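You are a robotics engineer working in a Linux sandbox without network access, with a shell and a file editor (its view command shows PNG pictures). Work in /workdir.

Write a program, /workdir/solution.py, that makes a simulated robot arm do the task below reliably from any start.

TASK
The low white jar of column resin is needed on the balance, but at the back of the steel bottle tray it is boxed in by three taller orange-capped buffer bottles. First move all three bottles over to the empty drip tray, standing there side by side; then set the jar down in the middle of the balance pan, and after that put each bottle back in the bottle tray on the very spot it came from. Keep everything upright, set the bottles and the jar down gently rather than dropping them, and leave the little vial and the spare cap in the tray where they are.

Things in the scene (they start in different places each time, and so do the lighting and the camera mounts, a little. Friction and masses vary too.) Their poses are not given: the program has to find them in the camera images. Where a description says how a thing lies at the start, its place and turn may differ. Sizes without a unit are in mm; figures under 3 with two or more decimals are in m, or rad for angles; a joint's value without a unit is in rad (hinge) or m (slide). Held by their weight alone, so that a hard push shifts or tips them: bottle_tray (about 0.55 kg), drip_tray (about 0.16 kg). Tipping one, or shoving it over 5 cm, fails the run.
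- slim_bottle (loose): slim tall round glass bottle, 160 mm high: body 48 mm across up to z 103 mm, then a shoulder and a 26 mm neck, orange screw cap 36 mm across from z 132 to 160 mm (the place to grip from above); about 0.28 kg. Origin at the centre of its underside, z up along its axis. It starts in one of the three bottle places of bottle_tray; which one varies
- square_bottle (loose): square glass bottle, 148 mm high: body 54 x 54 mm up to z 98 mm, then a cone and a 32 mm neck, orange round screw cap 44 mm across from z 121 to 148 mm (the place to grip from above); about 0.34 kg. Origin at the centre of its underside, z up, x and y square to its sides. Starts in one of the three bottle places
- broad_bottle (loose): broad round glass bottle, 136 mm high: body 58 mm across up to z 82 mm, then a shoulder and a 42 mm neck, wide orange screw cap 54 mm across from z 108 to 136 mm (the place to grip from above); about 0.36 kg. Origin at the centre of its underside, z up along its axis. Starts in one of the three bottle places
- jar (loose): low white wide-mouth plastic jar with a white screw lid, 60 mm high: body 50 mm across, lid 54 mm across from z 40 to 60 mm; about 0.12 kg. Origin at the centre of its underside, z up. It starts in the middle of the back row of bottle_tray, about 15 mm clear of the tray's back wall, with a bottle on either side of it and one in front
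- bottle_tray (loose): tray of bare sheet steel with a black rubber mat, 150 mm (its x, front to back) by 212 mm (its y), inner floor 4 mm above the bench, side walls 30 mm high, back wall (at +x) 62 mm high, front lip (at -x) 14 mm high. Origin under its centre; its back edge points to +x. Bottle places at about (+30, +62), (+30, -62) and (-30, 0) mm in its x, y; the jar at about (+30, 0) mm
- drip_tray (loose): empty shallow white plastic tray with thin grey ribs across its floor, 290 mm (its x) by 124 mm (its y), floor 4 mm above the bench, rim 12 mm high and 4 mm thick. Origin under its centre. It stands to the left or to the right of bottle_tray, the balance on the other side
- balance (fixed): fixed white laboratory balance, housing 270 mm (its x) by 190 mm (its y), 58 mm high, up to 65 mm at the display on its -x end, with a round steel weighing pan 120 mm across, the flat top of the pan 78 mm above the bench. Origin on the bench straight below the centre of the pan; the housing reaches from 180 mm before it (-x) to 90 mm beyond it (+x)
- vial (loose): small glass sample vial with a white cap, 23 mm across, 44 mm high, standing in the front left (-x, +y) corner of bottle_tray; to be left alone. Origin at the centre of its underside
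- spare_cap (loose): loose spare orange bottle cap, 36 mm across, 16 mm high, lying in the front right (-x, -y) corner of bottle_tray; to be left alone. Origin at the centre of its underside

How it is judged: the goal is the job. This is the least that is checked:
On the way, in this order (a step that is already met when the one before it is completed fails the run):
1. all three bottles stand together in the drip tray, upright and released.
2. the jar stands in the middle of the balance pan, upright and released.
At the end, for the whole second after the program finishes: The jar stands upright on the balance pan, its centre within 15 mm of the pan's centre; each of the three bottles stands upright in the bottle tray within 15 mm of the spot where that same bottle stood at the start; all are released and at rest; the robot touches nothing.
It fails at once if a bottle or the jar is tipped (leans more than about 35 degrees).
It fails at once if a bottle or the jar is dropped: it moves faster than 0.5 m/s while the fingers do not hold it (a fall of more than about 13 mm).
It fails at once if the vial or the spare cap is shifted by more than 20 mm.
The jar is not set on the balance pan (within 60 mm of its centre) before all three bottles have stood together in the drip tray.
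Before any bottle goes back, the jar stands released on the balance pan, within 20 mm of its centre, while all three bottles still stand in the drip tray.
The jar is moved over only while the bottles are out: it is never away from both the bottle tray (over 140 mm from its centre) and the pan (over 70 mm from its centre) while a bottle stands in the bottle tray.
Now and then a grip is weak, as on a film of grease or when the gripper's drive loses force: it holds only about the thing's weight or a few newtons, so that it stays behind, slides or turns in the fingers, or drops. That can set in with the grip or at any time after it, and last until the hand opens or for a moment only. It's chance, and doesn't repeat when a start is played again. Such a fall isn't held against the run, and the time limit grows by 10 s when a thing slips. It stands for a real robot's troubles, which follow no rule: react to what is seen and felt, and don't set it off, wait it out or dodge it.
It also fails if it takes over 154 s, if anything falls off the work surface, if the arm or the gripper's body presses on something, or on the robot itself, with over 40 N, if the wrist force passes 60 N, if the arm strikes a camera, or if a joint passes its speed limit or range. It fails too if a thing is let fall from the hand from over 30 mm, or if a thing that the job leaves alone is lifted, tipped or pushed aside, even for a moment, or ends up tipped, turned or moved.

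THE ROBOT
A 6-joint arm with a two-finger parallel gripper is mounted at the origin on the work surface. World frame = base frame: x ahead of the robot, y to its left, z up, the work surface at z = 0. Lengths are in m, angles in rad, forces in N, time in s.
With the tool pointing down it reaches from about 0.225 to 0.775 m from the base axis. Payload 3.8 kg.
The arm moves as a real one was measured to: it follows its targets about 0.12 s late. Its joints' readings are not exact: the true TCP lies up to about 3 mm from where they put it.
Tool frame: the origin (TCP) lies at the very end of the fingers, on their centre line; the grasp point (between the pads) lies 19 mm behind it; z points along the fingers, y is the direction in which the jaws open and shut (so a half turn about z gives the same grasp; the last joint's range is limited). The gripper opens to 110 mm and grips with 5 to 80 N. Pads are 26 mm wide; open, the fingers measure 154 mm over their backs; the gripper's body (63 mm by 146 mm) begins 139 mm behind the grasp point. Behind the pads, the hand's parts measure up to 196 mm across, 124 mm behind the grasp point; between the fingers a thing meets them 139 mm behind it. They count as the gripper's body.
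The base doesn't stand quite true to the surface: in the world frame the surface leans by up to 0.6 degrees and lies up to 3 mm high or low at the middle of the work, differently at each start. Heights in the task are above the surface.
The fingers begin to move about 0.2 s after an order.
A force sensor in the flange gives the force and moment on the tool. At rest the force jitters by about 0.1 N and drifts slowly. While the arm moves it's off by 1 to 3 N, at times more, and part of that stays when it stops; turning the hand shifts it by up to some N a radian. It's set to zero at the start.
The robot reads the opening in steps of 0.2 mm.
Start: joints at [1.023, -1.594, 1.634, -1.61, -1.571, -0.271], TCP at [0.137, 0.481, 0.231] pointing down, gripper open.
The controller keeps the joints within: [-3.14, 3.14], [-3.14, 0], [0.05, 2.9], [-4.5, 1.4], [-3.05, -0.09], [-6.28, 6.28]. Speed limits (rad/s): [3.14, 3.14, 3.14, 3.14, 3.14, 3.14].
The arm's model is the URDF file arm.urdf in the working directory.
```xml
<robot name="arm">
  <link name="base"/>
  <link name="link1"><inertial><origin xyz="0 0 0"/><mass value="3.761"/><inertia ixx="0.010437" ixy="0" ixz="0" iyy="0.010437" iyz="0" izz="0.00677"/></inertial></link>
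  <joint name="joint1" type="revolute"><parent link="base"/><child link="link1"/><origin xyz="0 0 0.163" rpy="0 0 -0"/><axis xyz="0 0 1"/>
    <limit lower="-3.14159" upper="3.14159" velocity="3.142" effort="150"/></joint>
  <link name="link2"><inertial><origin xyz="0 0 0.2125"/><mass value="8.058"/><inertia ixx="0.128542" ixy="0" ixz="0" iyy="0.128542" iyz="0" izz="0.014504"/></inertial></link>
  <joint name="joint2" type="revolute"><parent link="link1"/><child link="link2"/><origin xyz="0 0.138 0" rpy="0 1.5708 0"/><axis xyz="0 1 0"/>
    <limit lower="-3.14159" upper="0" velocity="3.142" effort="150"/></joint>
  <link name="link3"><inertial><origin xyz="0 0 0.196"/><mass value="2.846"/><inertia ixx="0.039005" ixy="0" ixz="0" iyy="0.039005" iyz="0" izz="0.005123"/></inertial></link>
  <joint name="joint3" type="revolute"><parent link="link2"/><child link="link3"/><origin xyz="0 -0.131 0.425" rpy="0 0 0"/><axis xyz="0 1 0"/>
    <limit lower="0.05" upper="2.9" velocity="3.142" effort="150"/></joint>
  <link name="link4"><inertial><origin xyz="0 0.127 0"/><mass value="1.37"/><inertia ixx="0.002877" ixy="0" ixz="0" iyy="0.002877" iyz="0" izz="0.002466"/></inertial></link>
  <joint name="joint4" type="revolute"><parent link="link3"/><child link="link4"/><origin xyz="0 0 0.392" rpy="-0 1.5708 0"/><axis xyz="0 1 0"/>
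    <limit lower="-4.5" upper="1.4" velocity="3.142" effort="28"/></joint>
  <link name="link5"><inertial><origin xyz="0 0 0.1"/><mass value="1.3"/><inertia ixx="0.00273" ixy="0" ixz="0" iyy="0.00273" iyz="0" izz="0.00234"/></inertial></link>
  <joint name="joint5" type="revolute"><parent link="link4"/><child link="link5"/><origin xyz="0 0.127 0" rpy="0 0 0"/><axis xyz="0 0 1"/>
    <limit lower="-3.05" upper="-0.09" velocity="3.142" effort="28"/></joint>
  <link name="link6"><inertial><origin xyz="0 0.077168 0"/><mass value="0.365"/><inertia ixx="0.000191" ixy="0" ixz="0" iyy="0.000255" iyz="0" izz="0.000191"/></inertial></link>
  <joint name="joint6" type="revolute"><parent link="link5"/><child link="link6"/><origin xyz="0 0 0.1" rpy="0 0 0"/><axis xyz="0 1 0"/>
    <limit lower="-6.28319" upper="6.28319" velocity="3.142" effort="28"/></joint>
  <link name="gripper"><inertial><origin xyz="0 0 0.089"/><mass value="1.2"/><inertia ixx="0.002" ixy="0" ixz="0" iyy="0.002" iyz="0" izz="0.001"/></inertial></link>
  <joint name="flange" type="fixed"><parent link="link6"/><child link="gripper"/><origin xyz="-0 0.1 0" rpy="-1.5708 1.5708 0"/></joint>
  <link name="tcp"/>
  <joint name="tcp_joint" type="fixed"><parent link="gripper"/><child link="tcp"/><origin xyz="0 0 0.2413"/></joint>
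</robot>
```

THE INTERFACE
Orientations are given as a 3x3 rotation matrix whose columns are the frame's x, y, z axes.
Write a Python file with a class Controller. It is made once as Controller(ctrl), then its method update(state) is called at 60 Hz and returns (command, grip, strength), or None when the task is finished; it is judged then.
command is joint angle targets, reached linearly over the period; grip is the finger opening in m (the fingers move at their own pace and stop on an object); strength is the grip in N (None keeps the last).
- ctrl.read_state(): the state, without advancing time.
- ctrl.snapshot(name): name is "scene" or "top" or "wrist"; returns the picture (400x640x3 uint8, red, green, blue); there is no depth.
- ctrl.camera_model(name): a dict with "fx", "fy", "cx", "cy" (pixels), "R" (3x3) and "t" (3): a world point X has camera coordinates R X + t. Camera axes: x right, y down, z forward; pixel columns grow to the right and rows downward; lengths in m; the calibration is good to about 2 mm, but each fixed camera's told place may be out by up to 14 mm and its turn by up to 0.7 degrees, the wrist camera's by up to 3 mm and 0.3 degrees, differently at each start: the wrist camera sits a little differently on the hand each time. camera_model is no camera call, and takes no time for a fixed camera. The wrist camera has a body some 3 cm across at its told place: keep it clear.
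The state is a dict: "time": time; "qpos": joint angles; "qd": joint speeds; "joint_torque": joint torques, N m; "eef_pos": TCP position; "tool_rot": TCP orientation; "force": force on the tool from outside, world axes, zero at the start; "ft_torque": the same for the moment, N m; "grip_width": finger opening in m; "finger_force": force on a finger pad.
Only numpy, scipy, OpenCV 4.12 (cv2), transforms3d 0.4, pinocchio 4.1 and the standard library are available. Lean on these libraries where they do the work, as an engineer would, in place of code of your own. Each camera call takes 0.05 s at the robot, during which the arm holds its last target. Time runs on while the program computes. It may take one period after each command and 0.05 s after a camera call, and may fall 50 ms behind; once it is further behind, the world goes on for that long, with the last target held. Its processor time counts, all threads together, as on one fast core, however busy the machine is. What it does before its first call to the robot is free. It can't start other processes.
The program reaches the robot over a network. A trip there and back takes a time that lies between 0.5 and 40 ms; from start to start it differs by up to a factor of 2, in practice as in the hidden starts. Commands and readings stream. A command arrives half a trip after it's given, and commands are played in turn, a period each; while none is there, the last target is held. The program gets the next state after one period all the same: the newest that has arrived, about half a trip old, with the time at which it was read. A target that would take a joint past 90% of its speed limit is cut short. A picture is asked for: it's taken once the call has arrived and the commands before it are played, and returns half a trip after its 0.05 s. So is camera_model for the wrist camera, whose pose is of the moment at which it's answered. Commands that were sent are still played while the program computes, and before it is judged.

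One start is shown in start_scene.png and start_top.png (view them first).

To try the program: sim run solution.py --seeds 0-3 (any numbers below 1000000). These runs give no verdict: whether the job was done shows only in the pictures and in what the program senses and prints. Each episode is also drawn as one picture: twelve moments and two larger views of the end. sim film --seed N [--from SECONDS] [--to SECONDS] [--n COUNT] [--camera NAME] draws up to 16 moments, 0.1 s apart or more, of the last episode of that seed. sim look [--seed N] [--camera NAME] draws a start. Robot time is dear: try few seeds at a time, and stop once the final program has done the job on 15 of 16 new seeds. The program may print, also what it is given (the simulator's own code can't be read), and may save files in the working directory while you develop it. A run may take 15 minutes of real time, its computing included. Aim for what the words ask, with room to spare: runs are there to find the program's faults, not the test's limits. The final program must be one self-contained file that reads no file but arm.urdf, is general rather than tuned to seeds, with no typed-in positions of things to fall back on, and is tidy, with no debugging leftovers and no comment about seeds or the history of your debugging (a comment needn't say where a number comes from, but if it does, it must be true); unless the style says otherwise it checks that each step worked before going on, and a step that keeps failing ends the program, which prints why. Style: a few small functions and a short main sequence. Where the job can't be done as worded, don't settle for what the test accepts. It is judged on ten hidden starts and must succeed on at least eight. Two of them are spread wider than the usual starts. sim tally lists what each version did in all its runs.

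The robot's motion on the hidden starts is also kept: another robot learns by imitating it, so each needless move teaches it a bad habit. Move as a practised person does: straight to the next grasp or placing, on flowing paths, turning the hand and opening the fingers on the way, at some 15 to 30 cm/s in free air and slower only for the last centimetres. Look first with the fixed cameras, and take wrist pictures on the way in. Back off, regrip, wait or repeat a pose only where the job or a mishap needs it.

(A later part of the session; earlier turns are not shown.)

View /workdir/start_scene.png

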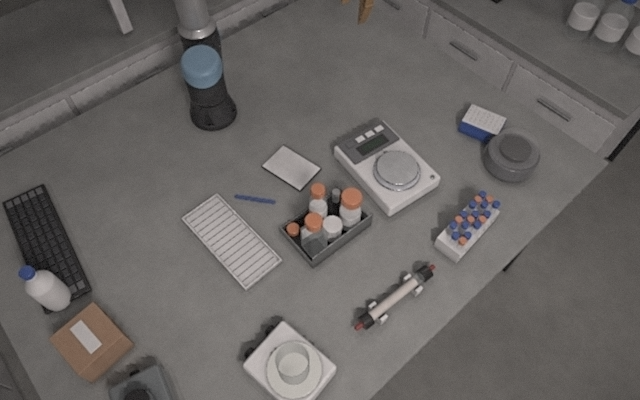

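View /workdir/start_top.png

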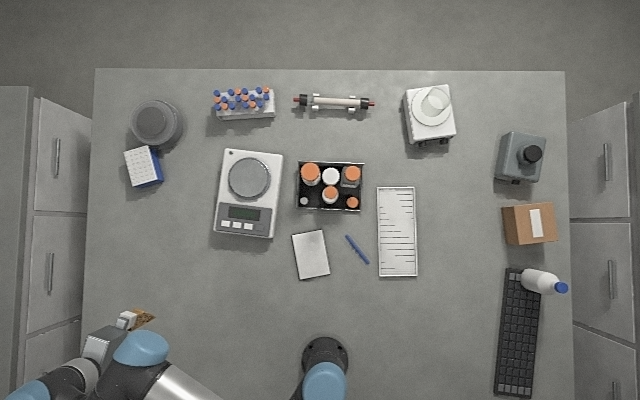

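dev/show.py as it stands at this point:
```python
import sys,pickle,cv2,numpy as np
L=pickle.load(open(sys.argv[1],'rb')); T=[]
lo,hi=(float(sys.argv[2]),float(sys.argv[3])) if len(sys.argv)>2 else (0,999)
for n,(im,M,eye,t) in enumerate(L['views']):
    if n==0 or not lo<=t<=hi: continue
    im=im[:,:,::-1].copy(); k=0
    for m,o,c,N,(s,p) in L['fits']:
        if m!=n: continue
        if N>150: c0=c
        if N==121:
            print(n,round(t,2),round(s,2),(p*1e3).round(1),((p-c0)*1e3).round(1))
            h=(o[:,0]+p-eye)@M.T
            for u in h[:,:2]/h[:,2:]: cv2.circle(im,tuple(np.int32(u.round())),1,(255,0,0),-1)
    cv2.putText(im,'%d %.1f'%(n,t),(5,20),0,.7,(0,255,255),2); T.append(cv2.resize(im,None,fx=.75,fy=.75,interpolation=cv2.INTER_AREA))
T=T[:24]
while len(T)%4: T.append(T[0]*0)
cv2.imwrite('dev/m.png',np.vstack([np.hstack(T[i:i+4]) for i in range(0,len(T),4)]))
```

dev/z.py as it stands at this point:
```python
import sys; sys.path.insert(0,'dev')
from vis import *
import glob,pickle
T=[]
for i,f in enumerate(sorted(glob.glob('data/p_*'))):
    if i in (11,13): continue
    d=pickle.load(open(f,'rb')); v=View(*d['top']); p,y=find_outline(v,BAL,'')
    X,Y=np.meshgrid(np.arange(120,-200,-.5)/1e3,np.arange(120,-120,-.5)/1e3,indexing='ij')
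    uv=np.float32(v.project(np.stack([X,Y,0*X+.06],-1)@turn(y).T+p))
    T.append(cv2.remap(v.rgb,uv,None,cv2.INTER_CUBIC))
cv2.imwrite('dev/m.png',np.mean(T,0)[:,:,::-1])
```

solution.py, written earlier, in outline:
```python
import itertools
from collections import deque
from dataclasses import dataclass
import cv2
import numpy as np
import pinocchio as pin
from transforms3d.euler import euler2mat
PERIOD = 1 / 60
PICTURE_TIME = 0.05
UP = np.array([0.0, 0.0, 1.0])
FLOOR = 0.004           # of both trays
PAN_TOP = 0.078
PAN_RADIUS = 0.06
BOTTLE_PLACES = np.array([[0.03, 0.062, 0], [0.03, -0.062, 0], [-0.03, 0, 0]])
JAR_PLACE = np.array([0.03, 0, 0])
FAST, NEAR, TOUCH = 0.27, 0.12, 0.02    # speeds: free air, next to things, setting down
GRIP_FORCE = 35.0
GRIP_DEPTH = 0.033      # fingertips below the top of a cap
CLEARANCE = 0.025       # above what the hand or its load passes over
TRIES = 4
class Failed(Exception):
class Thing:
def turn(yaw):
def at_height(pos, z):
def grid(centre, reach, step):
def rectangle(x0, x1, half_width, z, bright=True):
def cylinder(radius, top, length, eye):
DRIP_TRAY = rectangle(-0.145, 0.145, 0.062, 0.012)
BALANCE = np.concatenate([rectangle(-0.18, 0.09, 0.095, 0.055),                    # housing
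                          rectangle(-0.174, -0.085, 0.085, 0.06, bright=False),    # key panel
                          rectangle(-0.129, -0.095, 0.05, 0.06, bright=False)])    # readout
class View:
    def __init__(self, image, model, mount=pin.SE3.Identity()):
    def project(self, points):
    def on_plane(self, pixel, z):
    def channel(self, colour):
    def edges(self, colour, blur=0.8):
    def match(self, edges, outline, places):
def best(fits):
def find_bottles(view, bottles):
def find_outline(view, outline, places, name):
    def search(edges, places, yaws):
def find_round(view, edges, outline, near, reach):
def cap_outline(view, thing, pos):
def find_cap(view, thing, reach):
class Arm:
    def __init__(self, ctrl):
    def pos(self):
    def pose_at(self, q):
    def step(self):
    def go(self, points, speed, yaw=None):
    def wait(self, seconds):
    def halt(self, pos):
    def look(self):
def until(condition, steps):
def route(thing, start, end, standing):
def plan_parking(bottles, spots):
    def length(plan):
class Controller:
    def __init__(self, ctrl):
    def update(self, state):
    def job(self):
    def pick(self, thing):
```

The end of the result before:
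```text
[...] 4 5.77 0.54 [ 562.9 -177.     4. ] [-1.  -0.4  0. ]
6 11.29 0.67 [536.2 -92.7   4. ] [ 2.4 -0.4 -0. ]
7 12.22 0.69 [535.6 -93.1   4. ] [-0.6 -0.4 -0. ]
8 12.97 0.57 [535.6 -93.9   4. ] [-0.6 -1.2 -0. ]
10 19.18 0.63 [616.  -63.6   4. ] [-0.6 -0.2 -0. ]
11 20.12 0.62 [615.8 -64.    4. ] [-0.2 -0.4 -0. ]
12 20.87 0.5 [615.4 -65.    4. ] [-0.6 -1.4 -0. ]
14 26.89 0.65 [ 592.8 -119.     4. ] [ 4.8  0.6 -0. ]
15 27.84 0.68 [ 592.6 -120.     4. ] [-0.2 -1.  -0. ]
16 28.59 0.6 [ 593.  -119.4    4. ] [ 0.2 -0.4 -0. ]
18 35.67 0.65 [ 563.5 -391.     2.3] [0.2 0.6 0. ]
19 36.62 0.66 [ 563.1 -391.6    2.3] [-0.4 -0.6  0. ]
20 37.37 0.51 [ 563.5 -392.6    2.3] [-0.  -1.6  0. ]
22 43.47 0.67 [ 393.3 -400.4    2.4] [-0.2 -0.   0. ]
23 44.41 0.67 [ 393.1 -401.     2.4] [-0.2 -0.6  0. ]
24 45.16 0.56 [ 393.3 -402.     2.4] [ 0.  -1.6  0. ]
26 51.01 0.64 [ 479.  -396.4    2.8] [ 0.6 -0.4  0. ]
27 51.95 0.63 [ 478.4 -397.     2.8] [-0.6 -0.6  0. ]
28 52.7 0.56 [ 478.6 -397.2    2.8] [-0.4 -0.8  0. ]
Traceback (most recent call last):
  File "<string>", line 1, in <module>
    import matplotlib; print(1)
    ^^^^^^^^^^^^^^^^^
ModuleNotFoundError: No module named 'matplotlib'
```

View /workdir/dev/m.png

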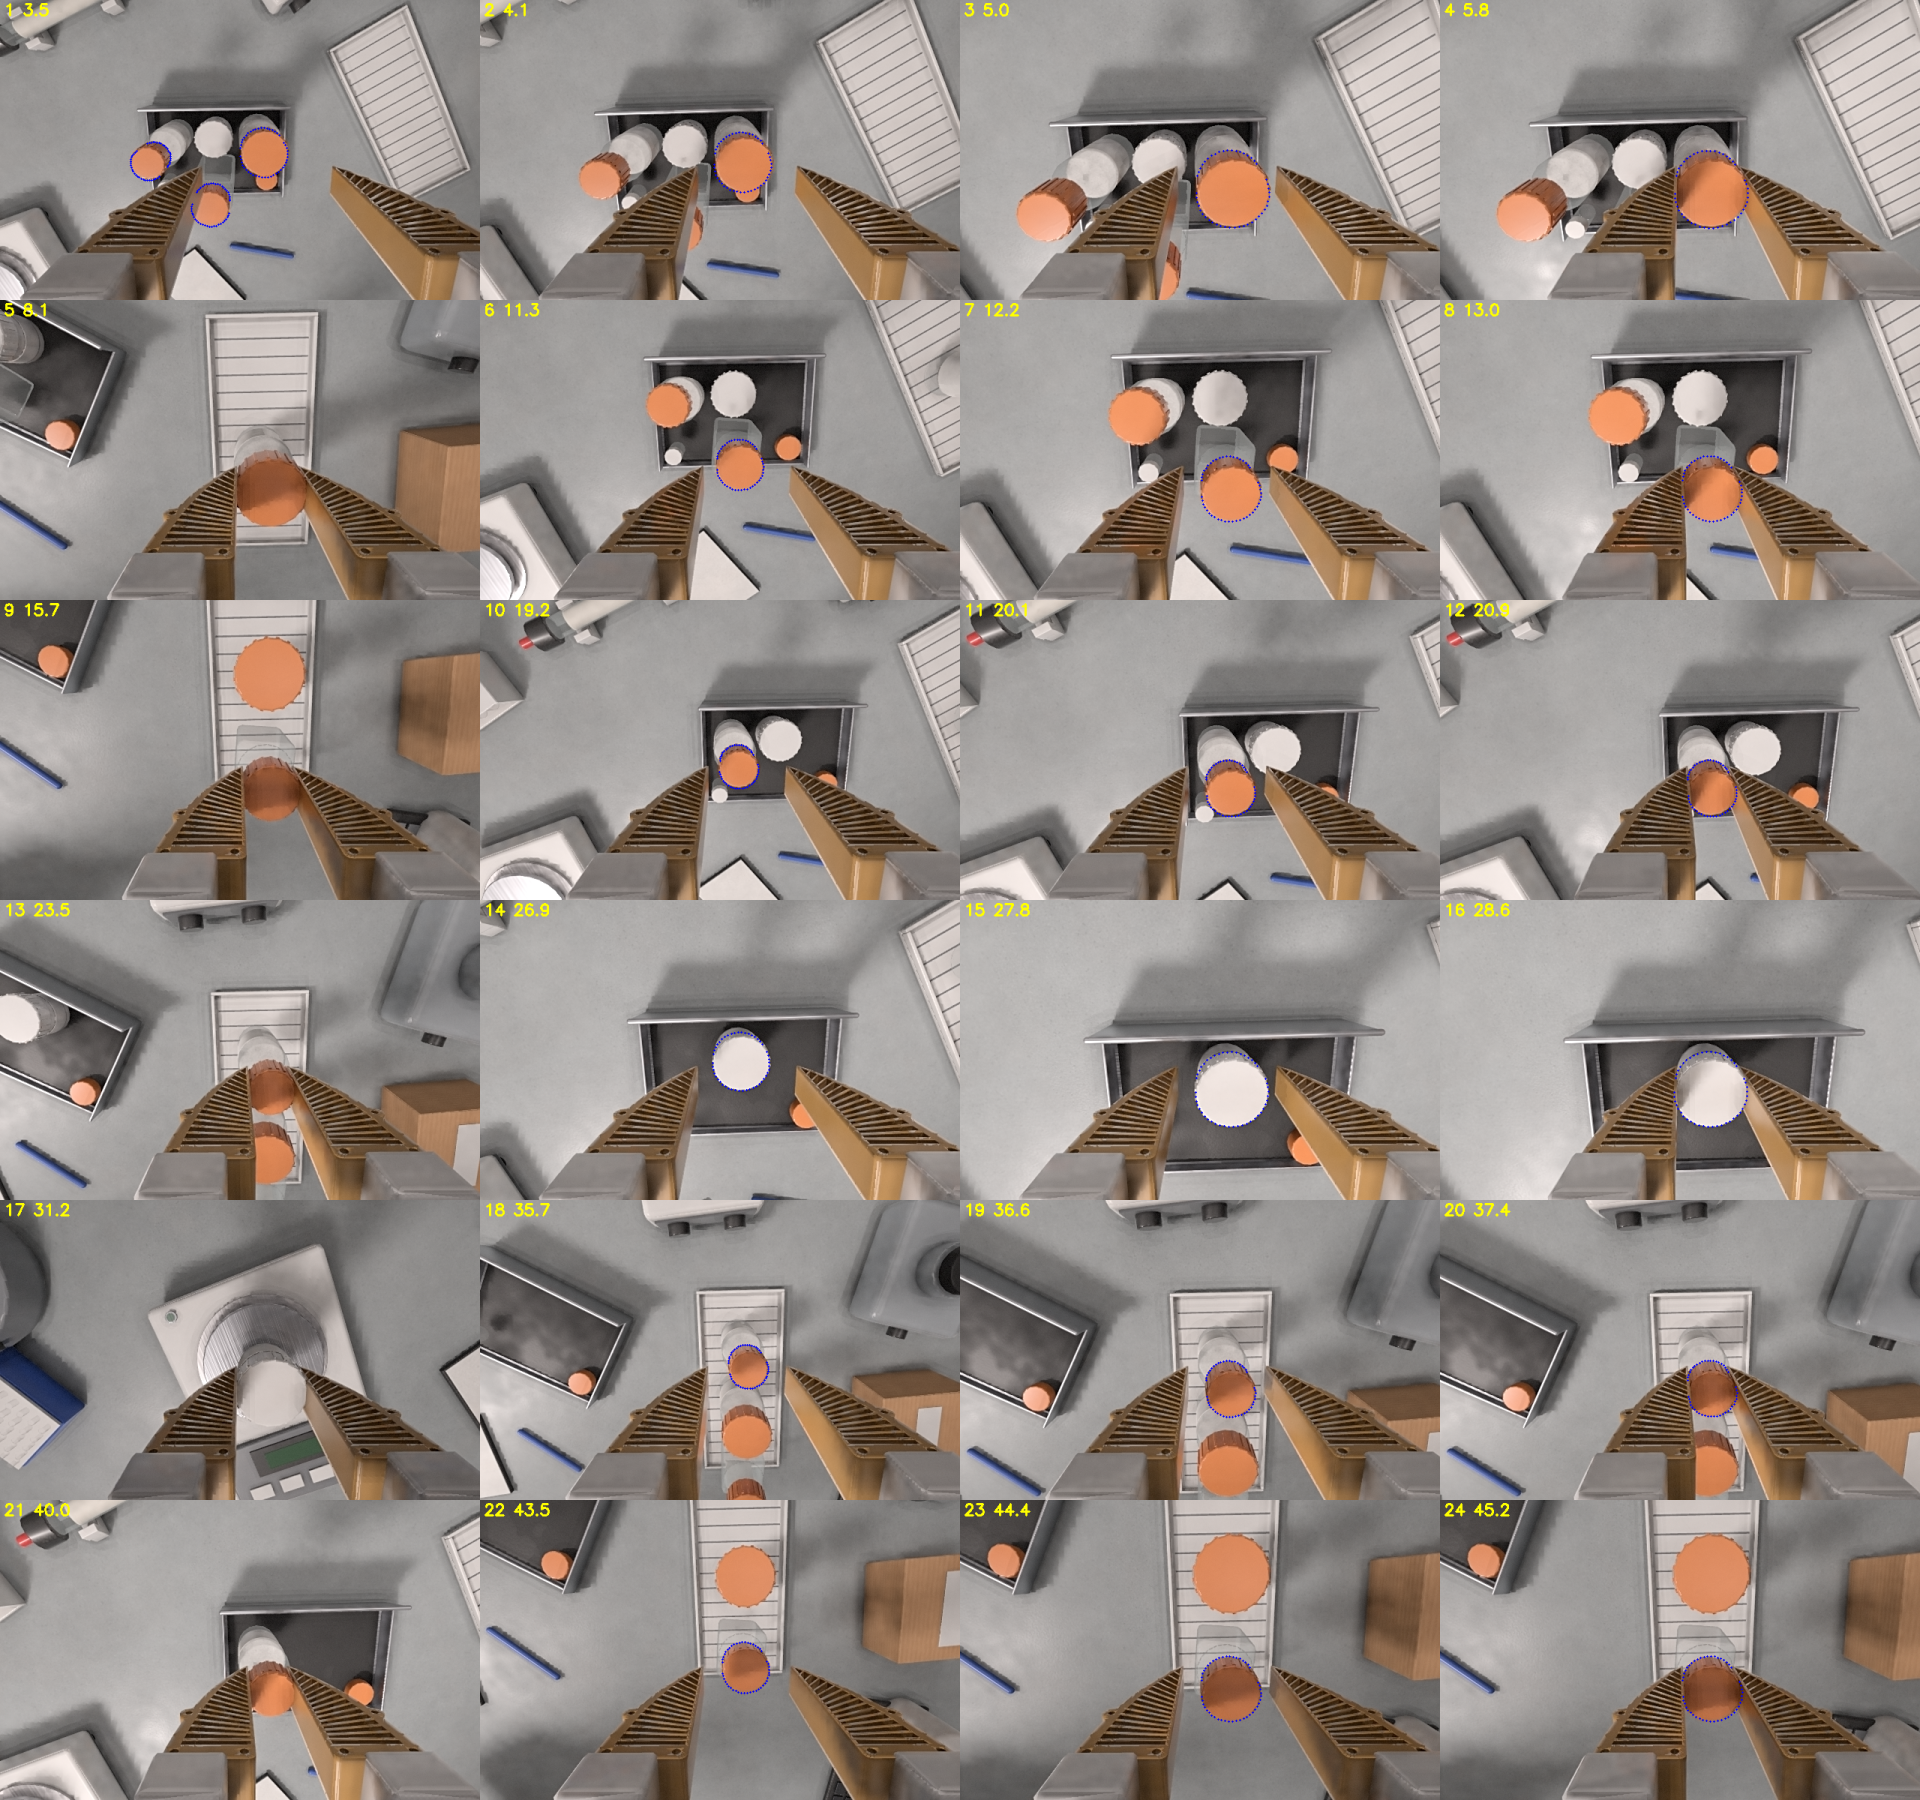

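```bash
cd /workdir; cat > dev/plot.py <<'E'
import sys,pickle,cv2,numpy as np
L=pickle.load(open(sys.argv[1],'rb'))
lo,hi=(float(sys.argv[2]),float(sys.argv[3])) if len(sys.argv)>2 else (0,999)
S=[s[0] for s in L['s'] if lo<=s[0]['time']<=hi]; g=lambda k:np.array([s[k] for s in S]).reshape(len(S),-1); t=g('time')[:,0]
P=g('eef_pos'); sp=np.r_[0,0,np.linalg.norm(P[2:]-P[:-2],axis=1)/np.maximum(t[2:]-t[:-2],1e-3)][:,None]
R=[]
for n,y in [('z',P[:,2:]),('speed',sp),('force',g('force')),('torque',g('ft_torque')),('width',g('grip_width')),('ff',g('finger_force'))]:
    im=np.full((200,1800,3),255,np.uint8); a,b=y.min(),y.max()+1e-9
    X=lambda t:60+(t-S[0]['time'])/(S[-1]['time']-S[0]['time'])*1730
    for k in np.arange(np.ceil(t[0]),t[-1],1 if t[-1]-t[0]<35 else 2): cv2.line(im,(int(X(k)),0),(int(X(k)),200),(225,)*3); cv2.putText(im,'%d'%k,(int(X(k)),198),0,.35,0)
    for k in np.linspace(0,1,5): cv2.putText(im,'%.3f'%(a+k*(b-a)),(0,int(188-175*k)),0,.4,0); cv2.line(im,(60,int(185-175*k)),(1800,int(185-175*k)),(225,)*3)
    for c,col in zip(y.T,[(0,0,255),(0,160,0),(255,0,0)]): cv2.polylines(im,[np.int32(np.c_[X(t),185-175*(c-a)/(b-a)])],False,col)
    cv2.putText(im,n,(70,15),0,.5,0); R.append(im)
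cv2.imwrite('dev/p.png',np.vstack(R))
E
python3 dev/plot.py data/r_414379.pkl 0 34; python3 dev/show.py data/r_414379.pkl
```

View /workdir/dev/p.png

View /workdir/dev/m.png

```text
1 2.87 0.53 [633.2  54.7   4. ] [ 10.4 -11.2  -0. ]
1 2.87 0.62 [623.7 178.5   4. ] [  9.  -11.6  -0. ]
1 2.87 0.57 [567.4 112.6   4. ] [ 10.2 -13.2  -0. ]
2 3.4 0.5 [633.2  54.1   4. ] [ 0.2 -0.2 -0. ]
3 4.34 0.6 [633.4  53.5   4. ] [ 0.2 -0.6 -0. ]
4 5.09 0.49 [633.2  56.5   4. ] [ 0.   2.4 -0. ]
6 11.22 0.61 [568.6 112.2   4. ] [ 1.2 -2.  -0. ]
7 12.16 0.63 [568.6 112.2   4. ] [ 0.  0. -0.]
8 12.91 0.54 [568.2 114.4   4. ] [-0.4  2.2 -0. ]
10 19.88 0.63 [625.5 178.7   4. ] [ 0.6  0.2 -0. ]
11 20.82 0.65 [626.3 178.5   4. ] [ 0.8 -0.2 -0. ]
12 21.57 0.56 [626.1 180.5   4. ] [ 0.6  1.8 -0. ]
14 28.7 0.65 [630.6 116.8   4. ] [ 2.2  0.  -0. ]
15 29.63 0.6 [630.6 116.2   4. ] [-0.  -0.6 -0. ]
16 30.39 0.53 [630.6 120.2   4. ] [-0.   3.4 -0. ]
18 37.48 0.66 [ 435.4 -276.     5.4] [1.2 1.6 0. ]
19 38.41 0.64 [ 435.6 -276.2    5.4] [ 0.2 -0.2  0. ]
20 39.16 0.5 [ 435.4 -274.6    5.4] [0.  1.4 0. ]
22 46.42 0.64 [ 349.2 -274.1    5.9] [-0.  2.  0.]
23 47.35 0.61 [ 349.4 -274.3    5.9] [ 0.2 -0.2  0. ]
24 48.1 0.51 [ 349.4 -272.3    5.9] [0.2 1.8 0. ]
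26 54.6 0.64 [ 520.2 -278.1    4.9] [1. 1. 0.]
27 55.53 0.63 [ 520.2 -278.5    4.9] [ 0.  -0.4  0. ]
28 56.28 0.46 [ 520.2 -277.5    4.9] [0.  0.6 0. ]
```

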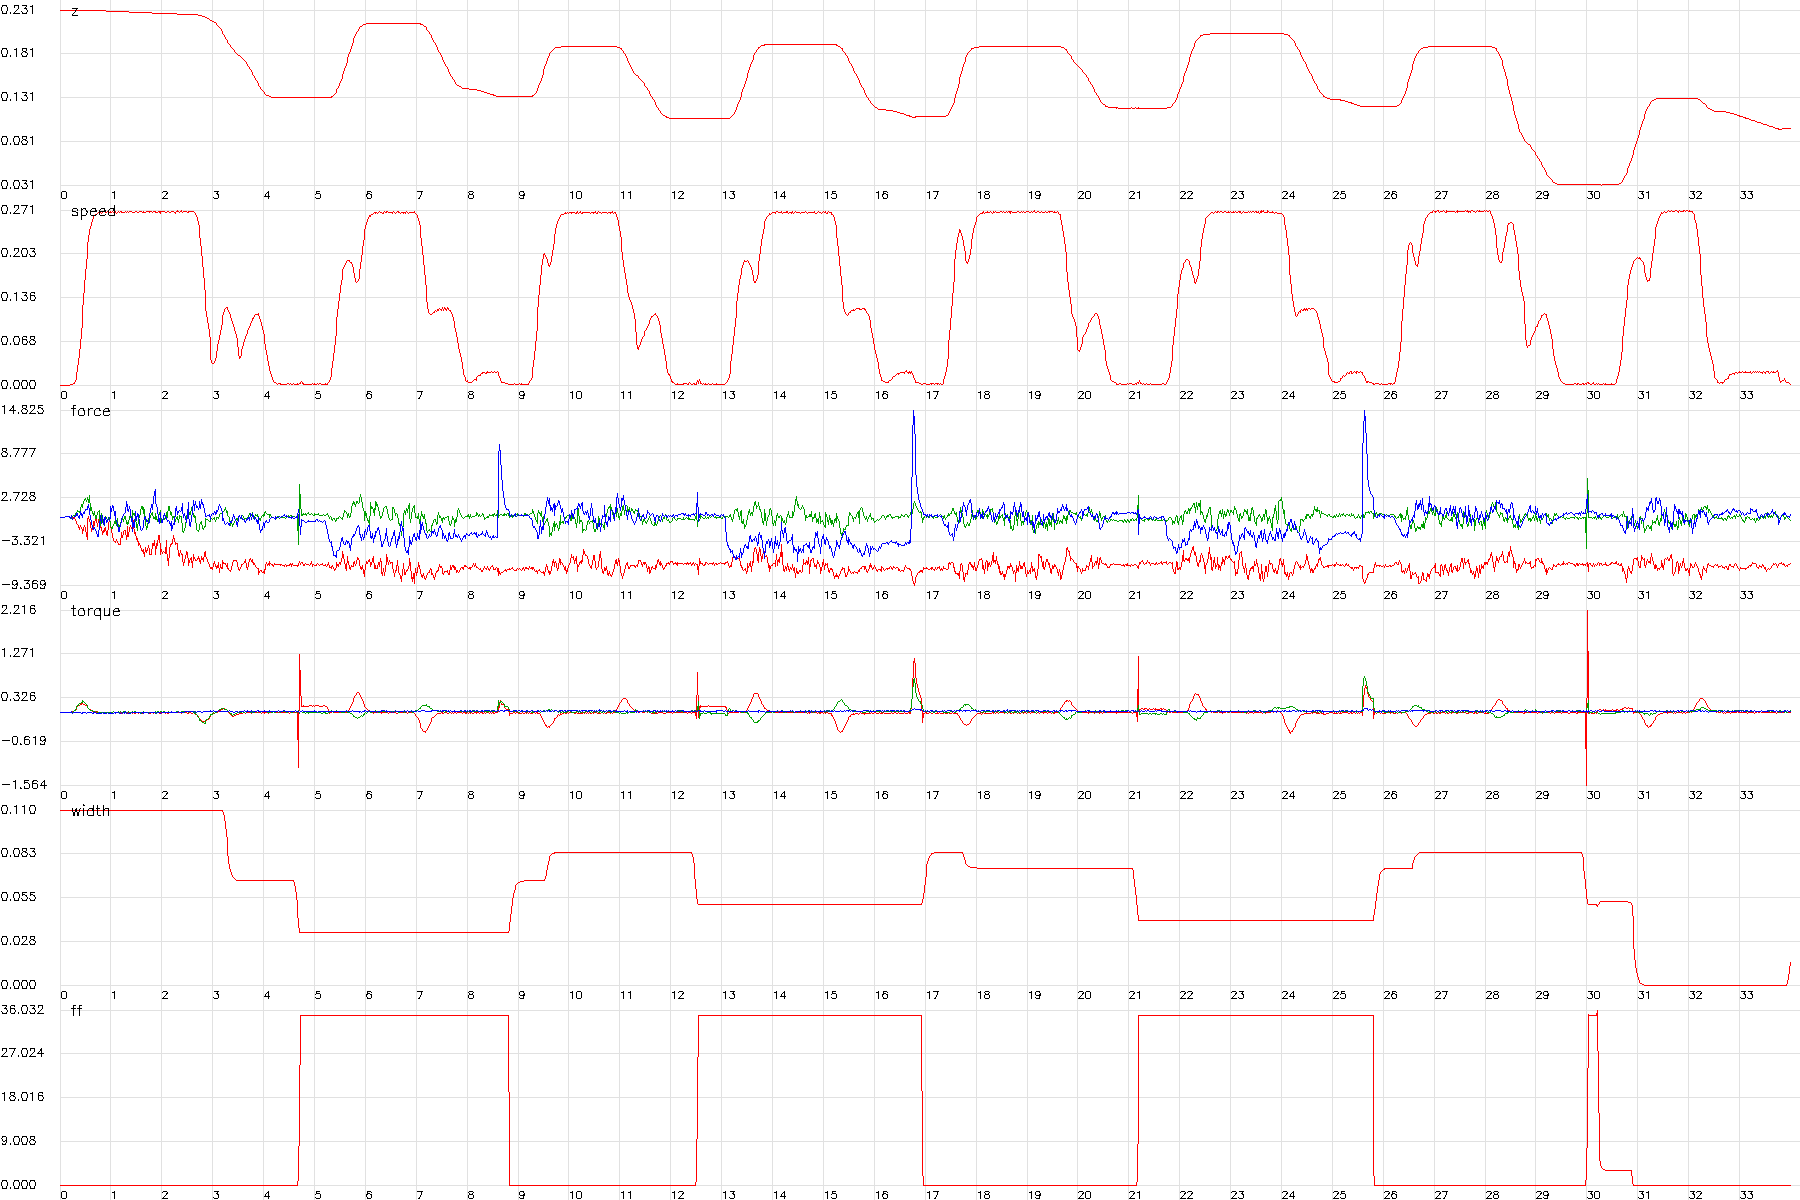

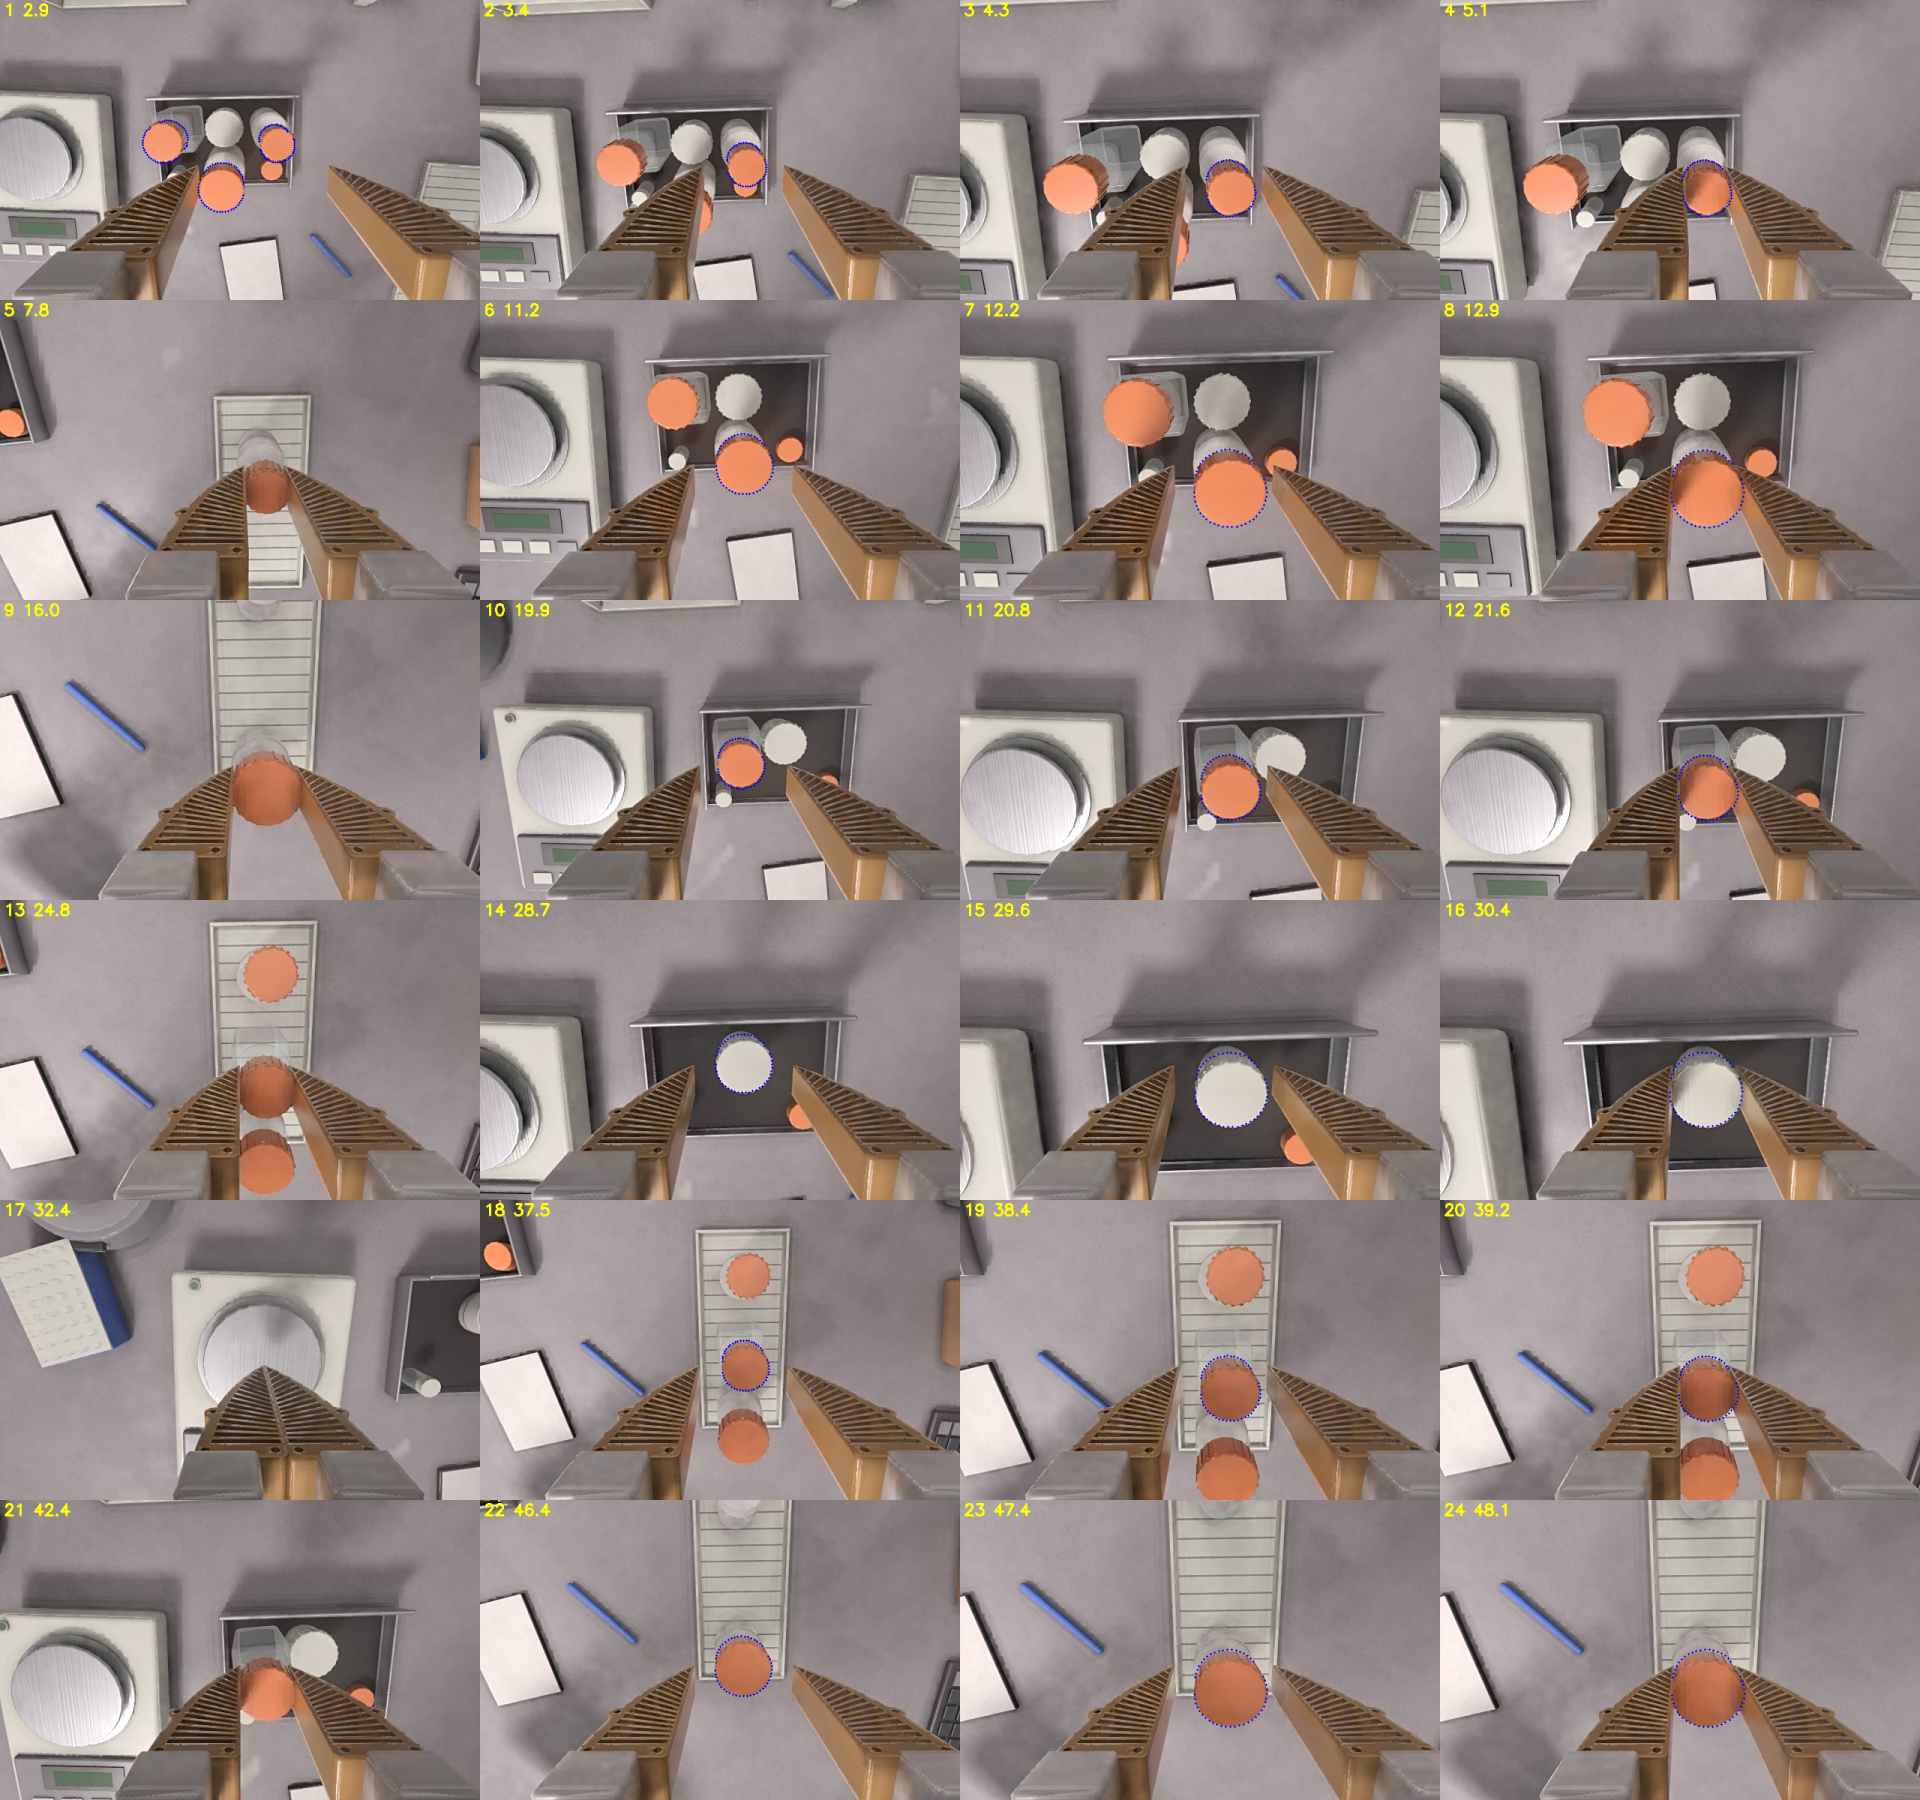

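```bash
cd /workdir; cat > dev/z.py <<'E'
import sys; sys.path.insert(0,'.')
from solution import *
import glob,pickle
T=[];O=[]
for f in sorted(glob.glob('data/p_*')):
    d=pickle.load(open(f,'rb')); s=d['state']; v=View(*d['wrist'],pin.SE3(s['tool_rot'],s['eef_pos']).inverse())
    c=v.channel('orange'); out=[]
    r,g,b=cv2.split(np.float32(v.image)); c=(r-b)/(r+20)
    px=np.argwhere(c>.25)[:,::-1]
    for side in(-1,1):
        tip=np.array([-.013,side*s['grip_width']/2,0]); u=v.project(tip)
        P=np.array([v.on_plane(p,0) for p in px[np.linalg.norm(px-u,axis=1)<16]])
        out.append(P[np.argsort(P@[1,side,0])[:3]].mean(0)-tip)
        a,b_=np.int32(u); T.append(cv2.resize(v.image[b_-20:b_+20,a-20:a+20,::-1],None,fx=5,fy=5,interpolation=0))
    print((np.array(out)[:,:2]*1e3).round(1).ravel(),(np.mean(out,0)*1e3).round(1)); O.append(np.mean(out,0))
print(np.mean(O,0))
cv2.imwrite('dev/m.png',np.vstack([np.hstack(T[i:i+8]) for i in range(0,32,8)]))
a=pickle.load(open('data/r_432099.pkl','rb'))['views'][17][0]; b=pickle.load(open('data/r_414379.pkl','rb'))['views'][17][0]
cv2.imwrite('dev/p.png',cv2.resize(np.hstack([a[40:,170:520],b[40:,170:520]])[:,:,::-1],None,fx=2.5,fy=2.5,interpolation=cv2.INTER_CUBIC))
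E
python3 dev/z.py
```

View /workdir/dev/m.png

View /workdir/dev/p.png

```text
[ 2.4 -1.6  4.4  2. ] [3.4 0.2 0. ]
[3.1 0.9 3.1 6. ] [3.1 3.4 0. ]
[ 3.1 -1.   3.   0.6] [ 3.1 -0.2  0. ]
[-1.5 -0.6 -1.   0.5] [-1.2 -0.1 -0. ]
[ 1.1 -0.9  1.7  1.8] [ 1.4  0.5 -0. ]
[-0.2 -0.1  1.   3.7] [0.4 1.8 0. ]
[ 2.7 -0.5  2.8  3.8] [2.8 1.6 0. ]
[ 1.8 -0.7  2.   2.7] [1.9 1.  0. ]
[ 1.8 -2.1  2.6  1.5] [ 2.2 -0.3  0. ]
[ 0.4 -2.5  2.1  1.4] [ 1.3 -0.5  0. ]
[2.5 2.2 3.5 5.3] [ 3.   3.8 -0. ]
[ 1.1 -1.5  2.4  2.5] [1.8 0.5 0. ]
[ 3.2 -1.6  4.4  0.7] [ 3.8 -0.5  0. ]
[ 1.8 -3.2  1.7  0.6] [ 1.7 -1.3 -0. ]
[ 4.1 -2.6  3.1  1.3] [ 3.6 -0.6  0. ]
[3.3 0.7 2.4 5.1] [ 2.9  2.9 -0. ]
[ 2.18809054e-03  7.65657481e-04 -1.15648232e-18]
```

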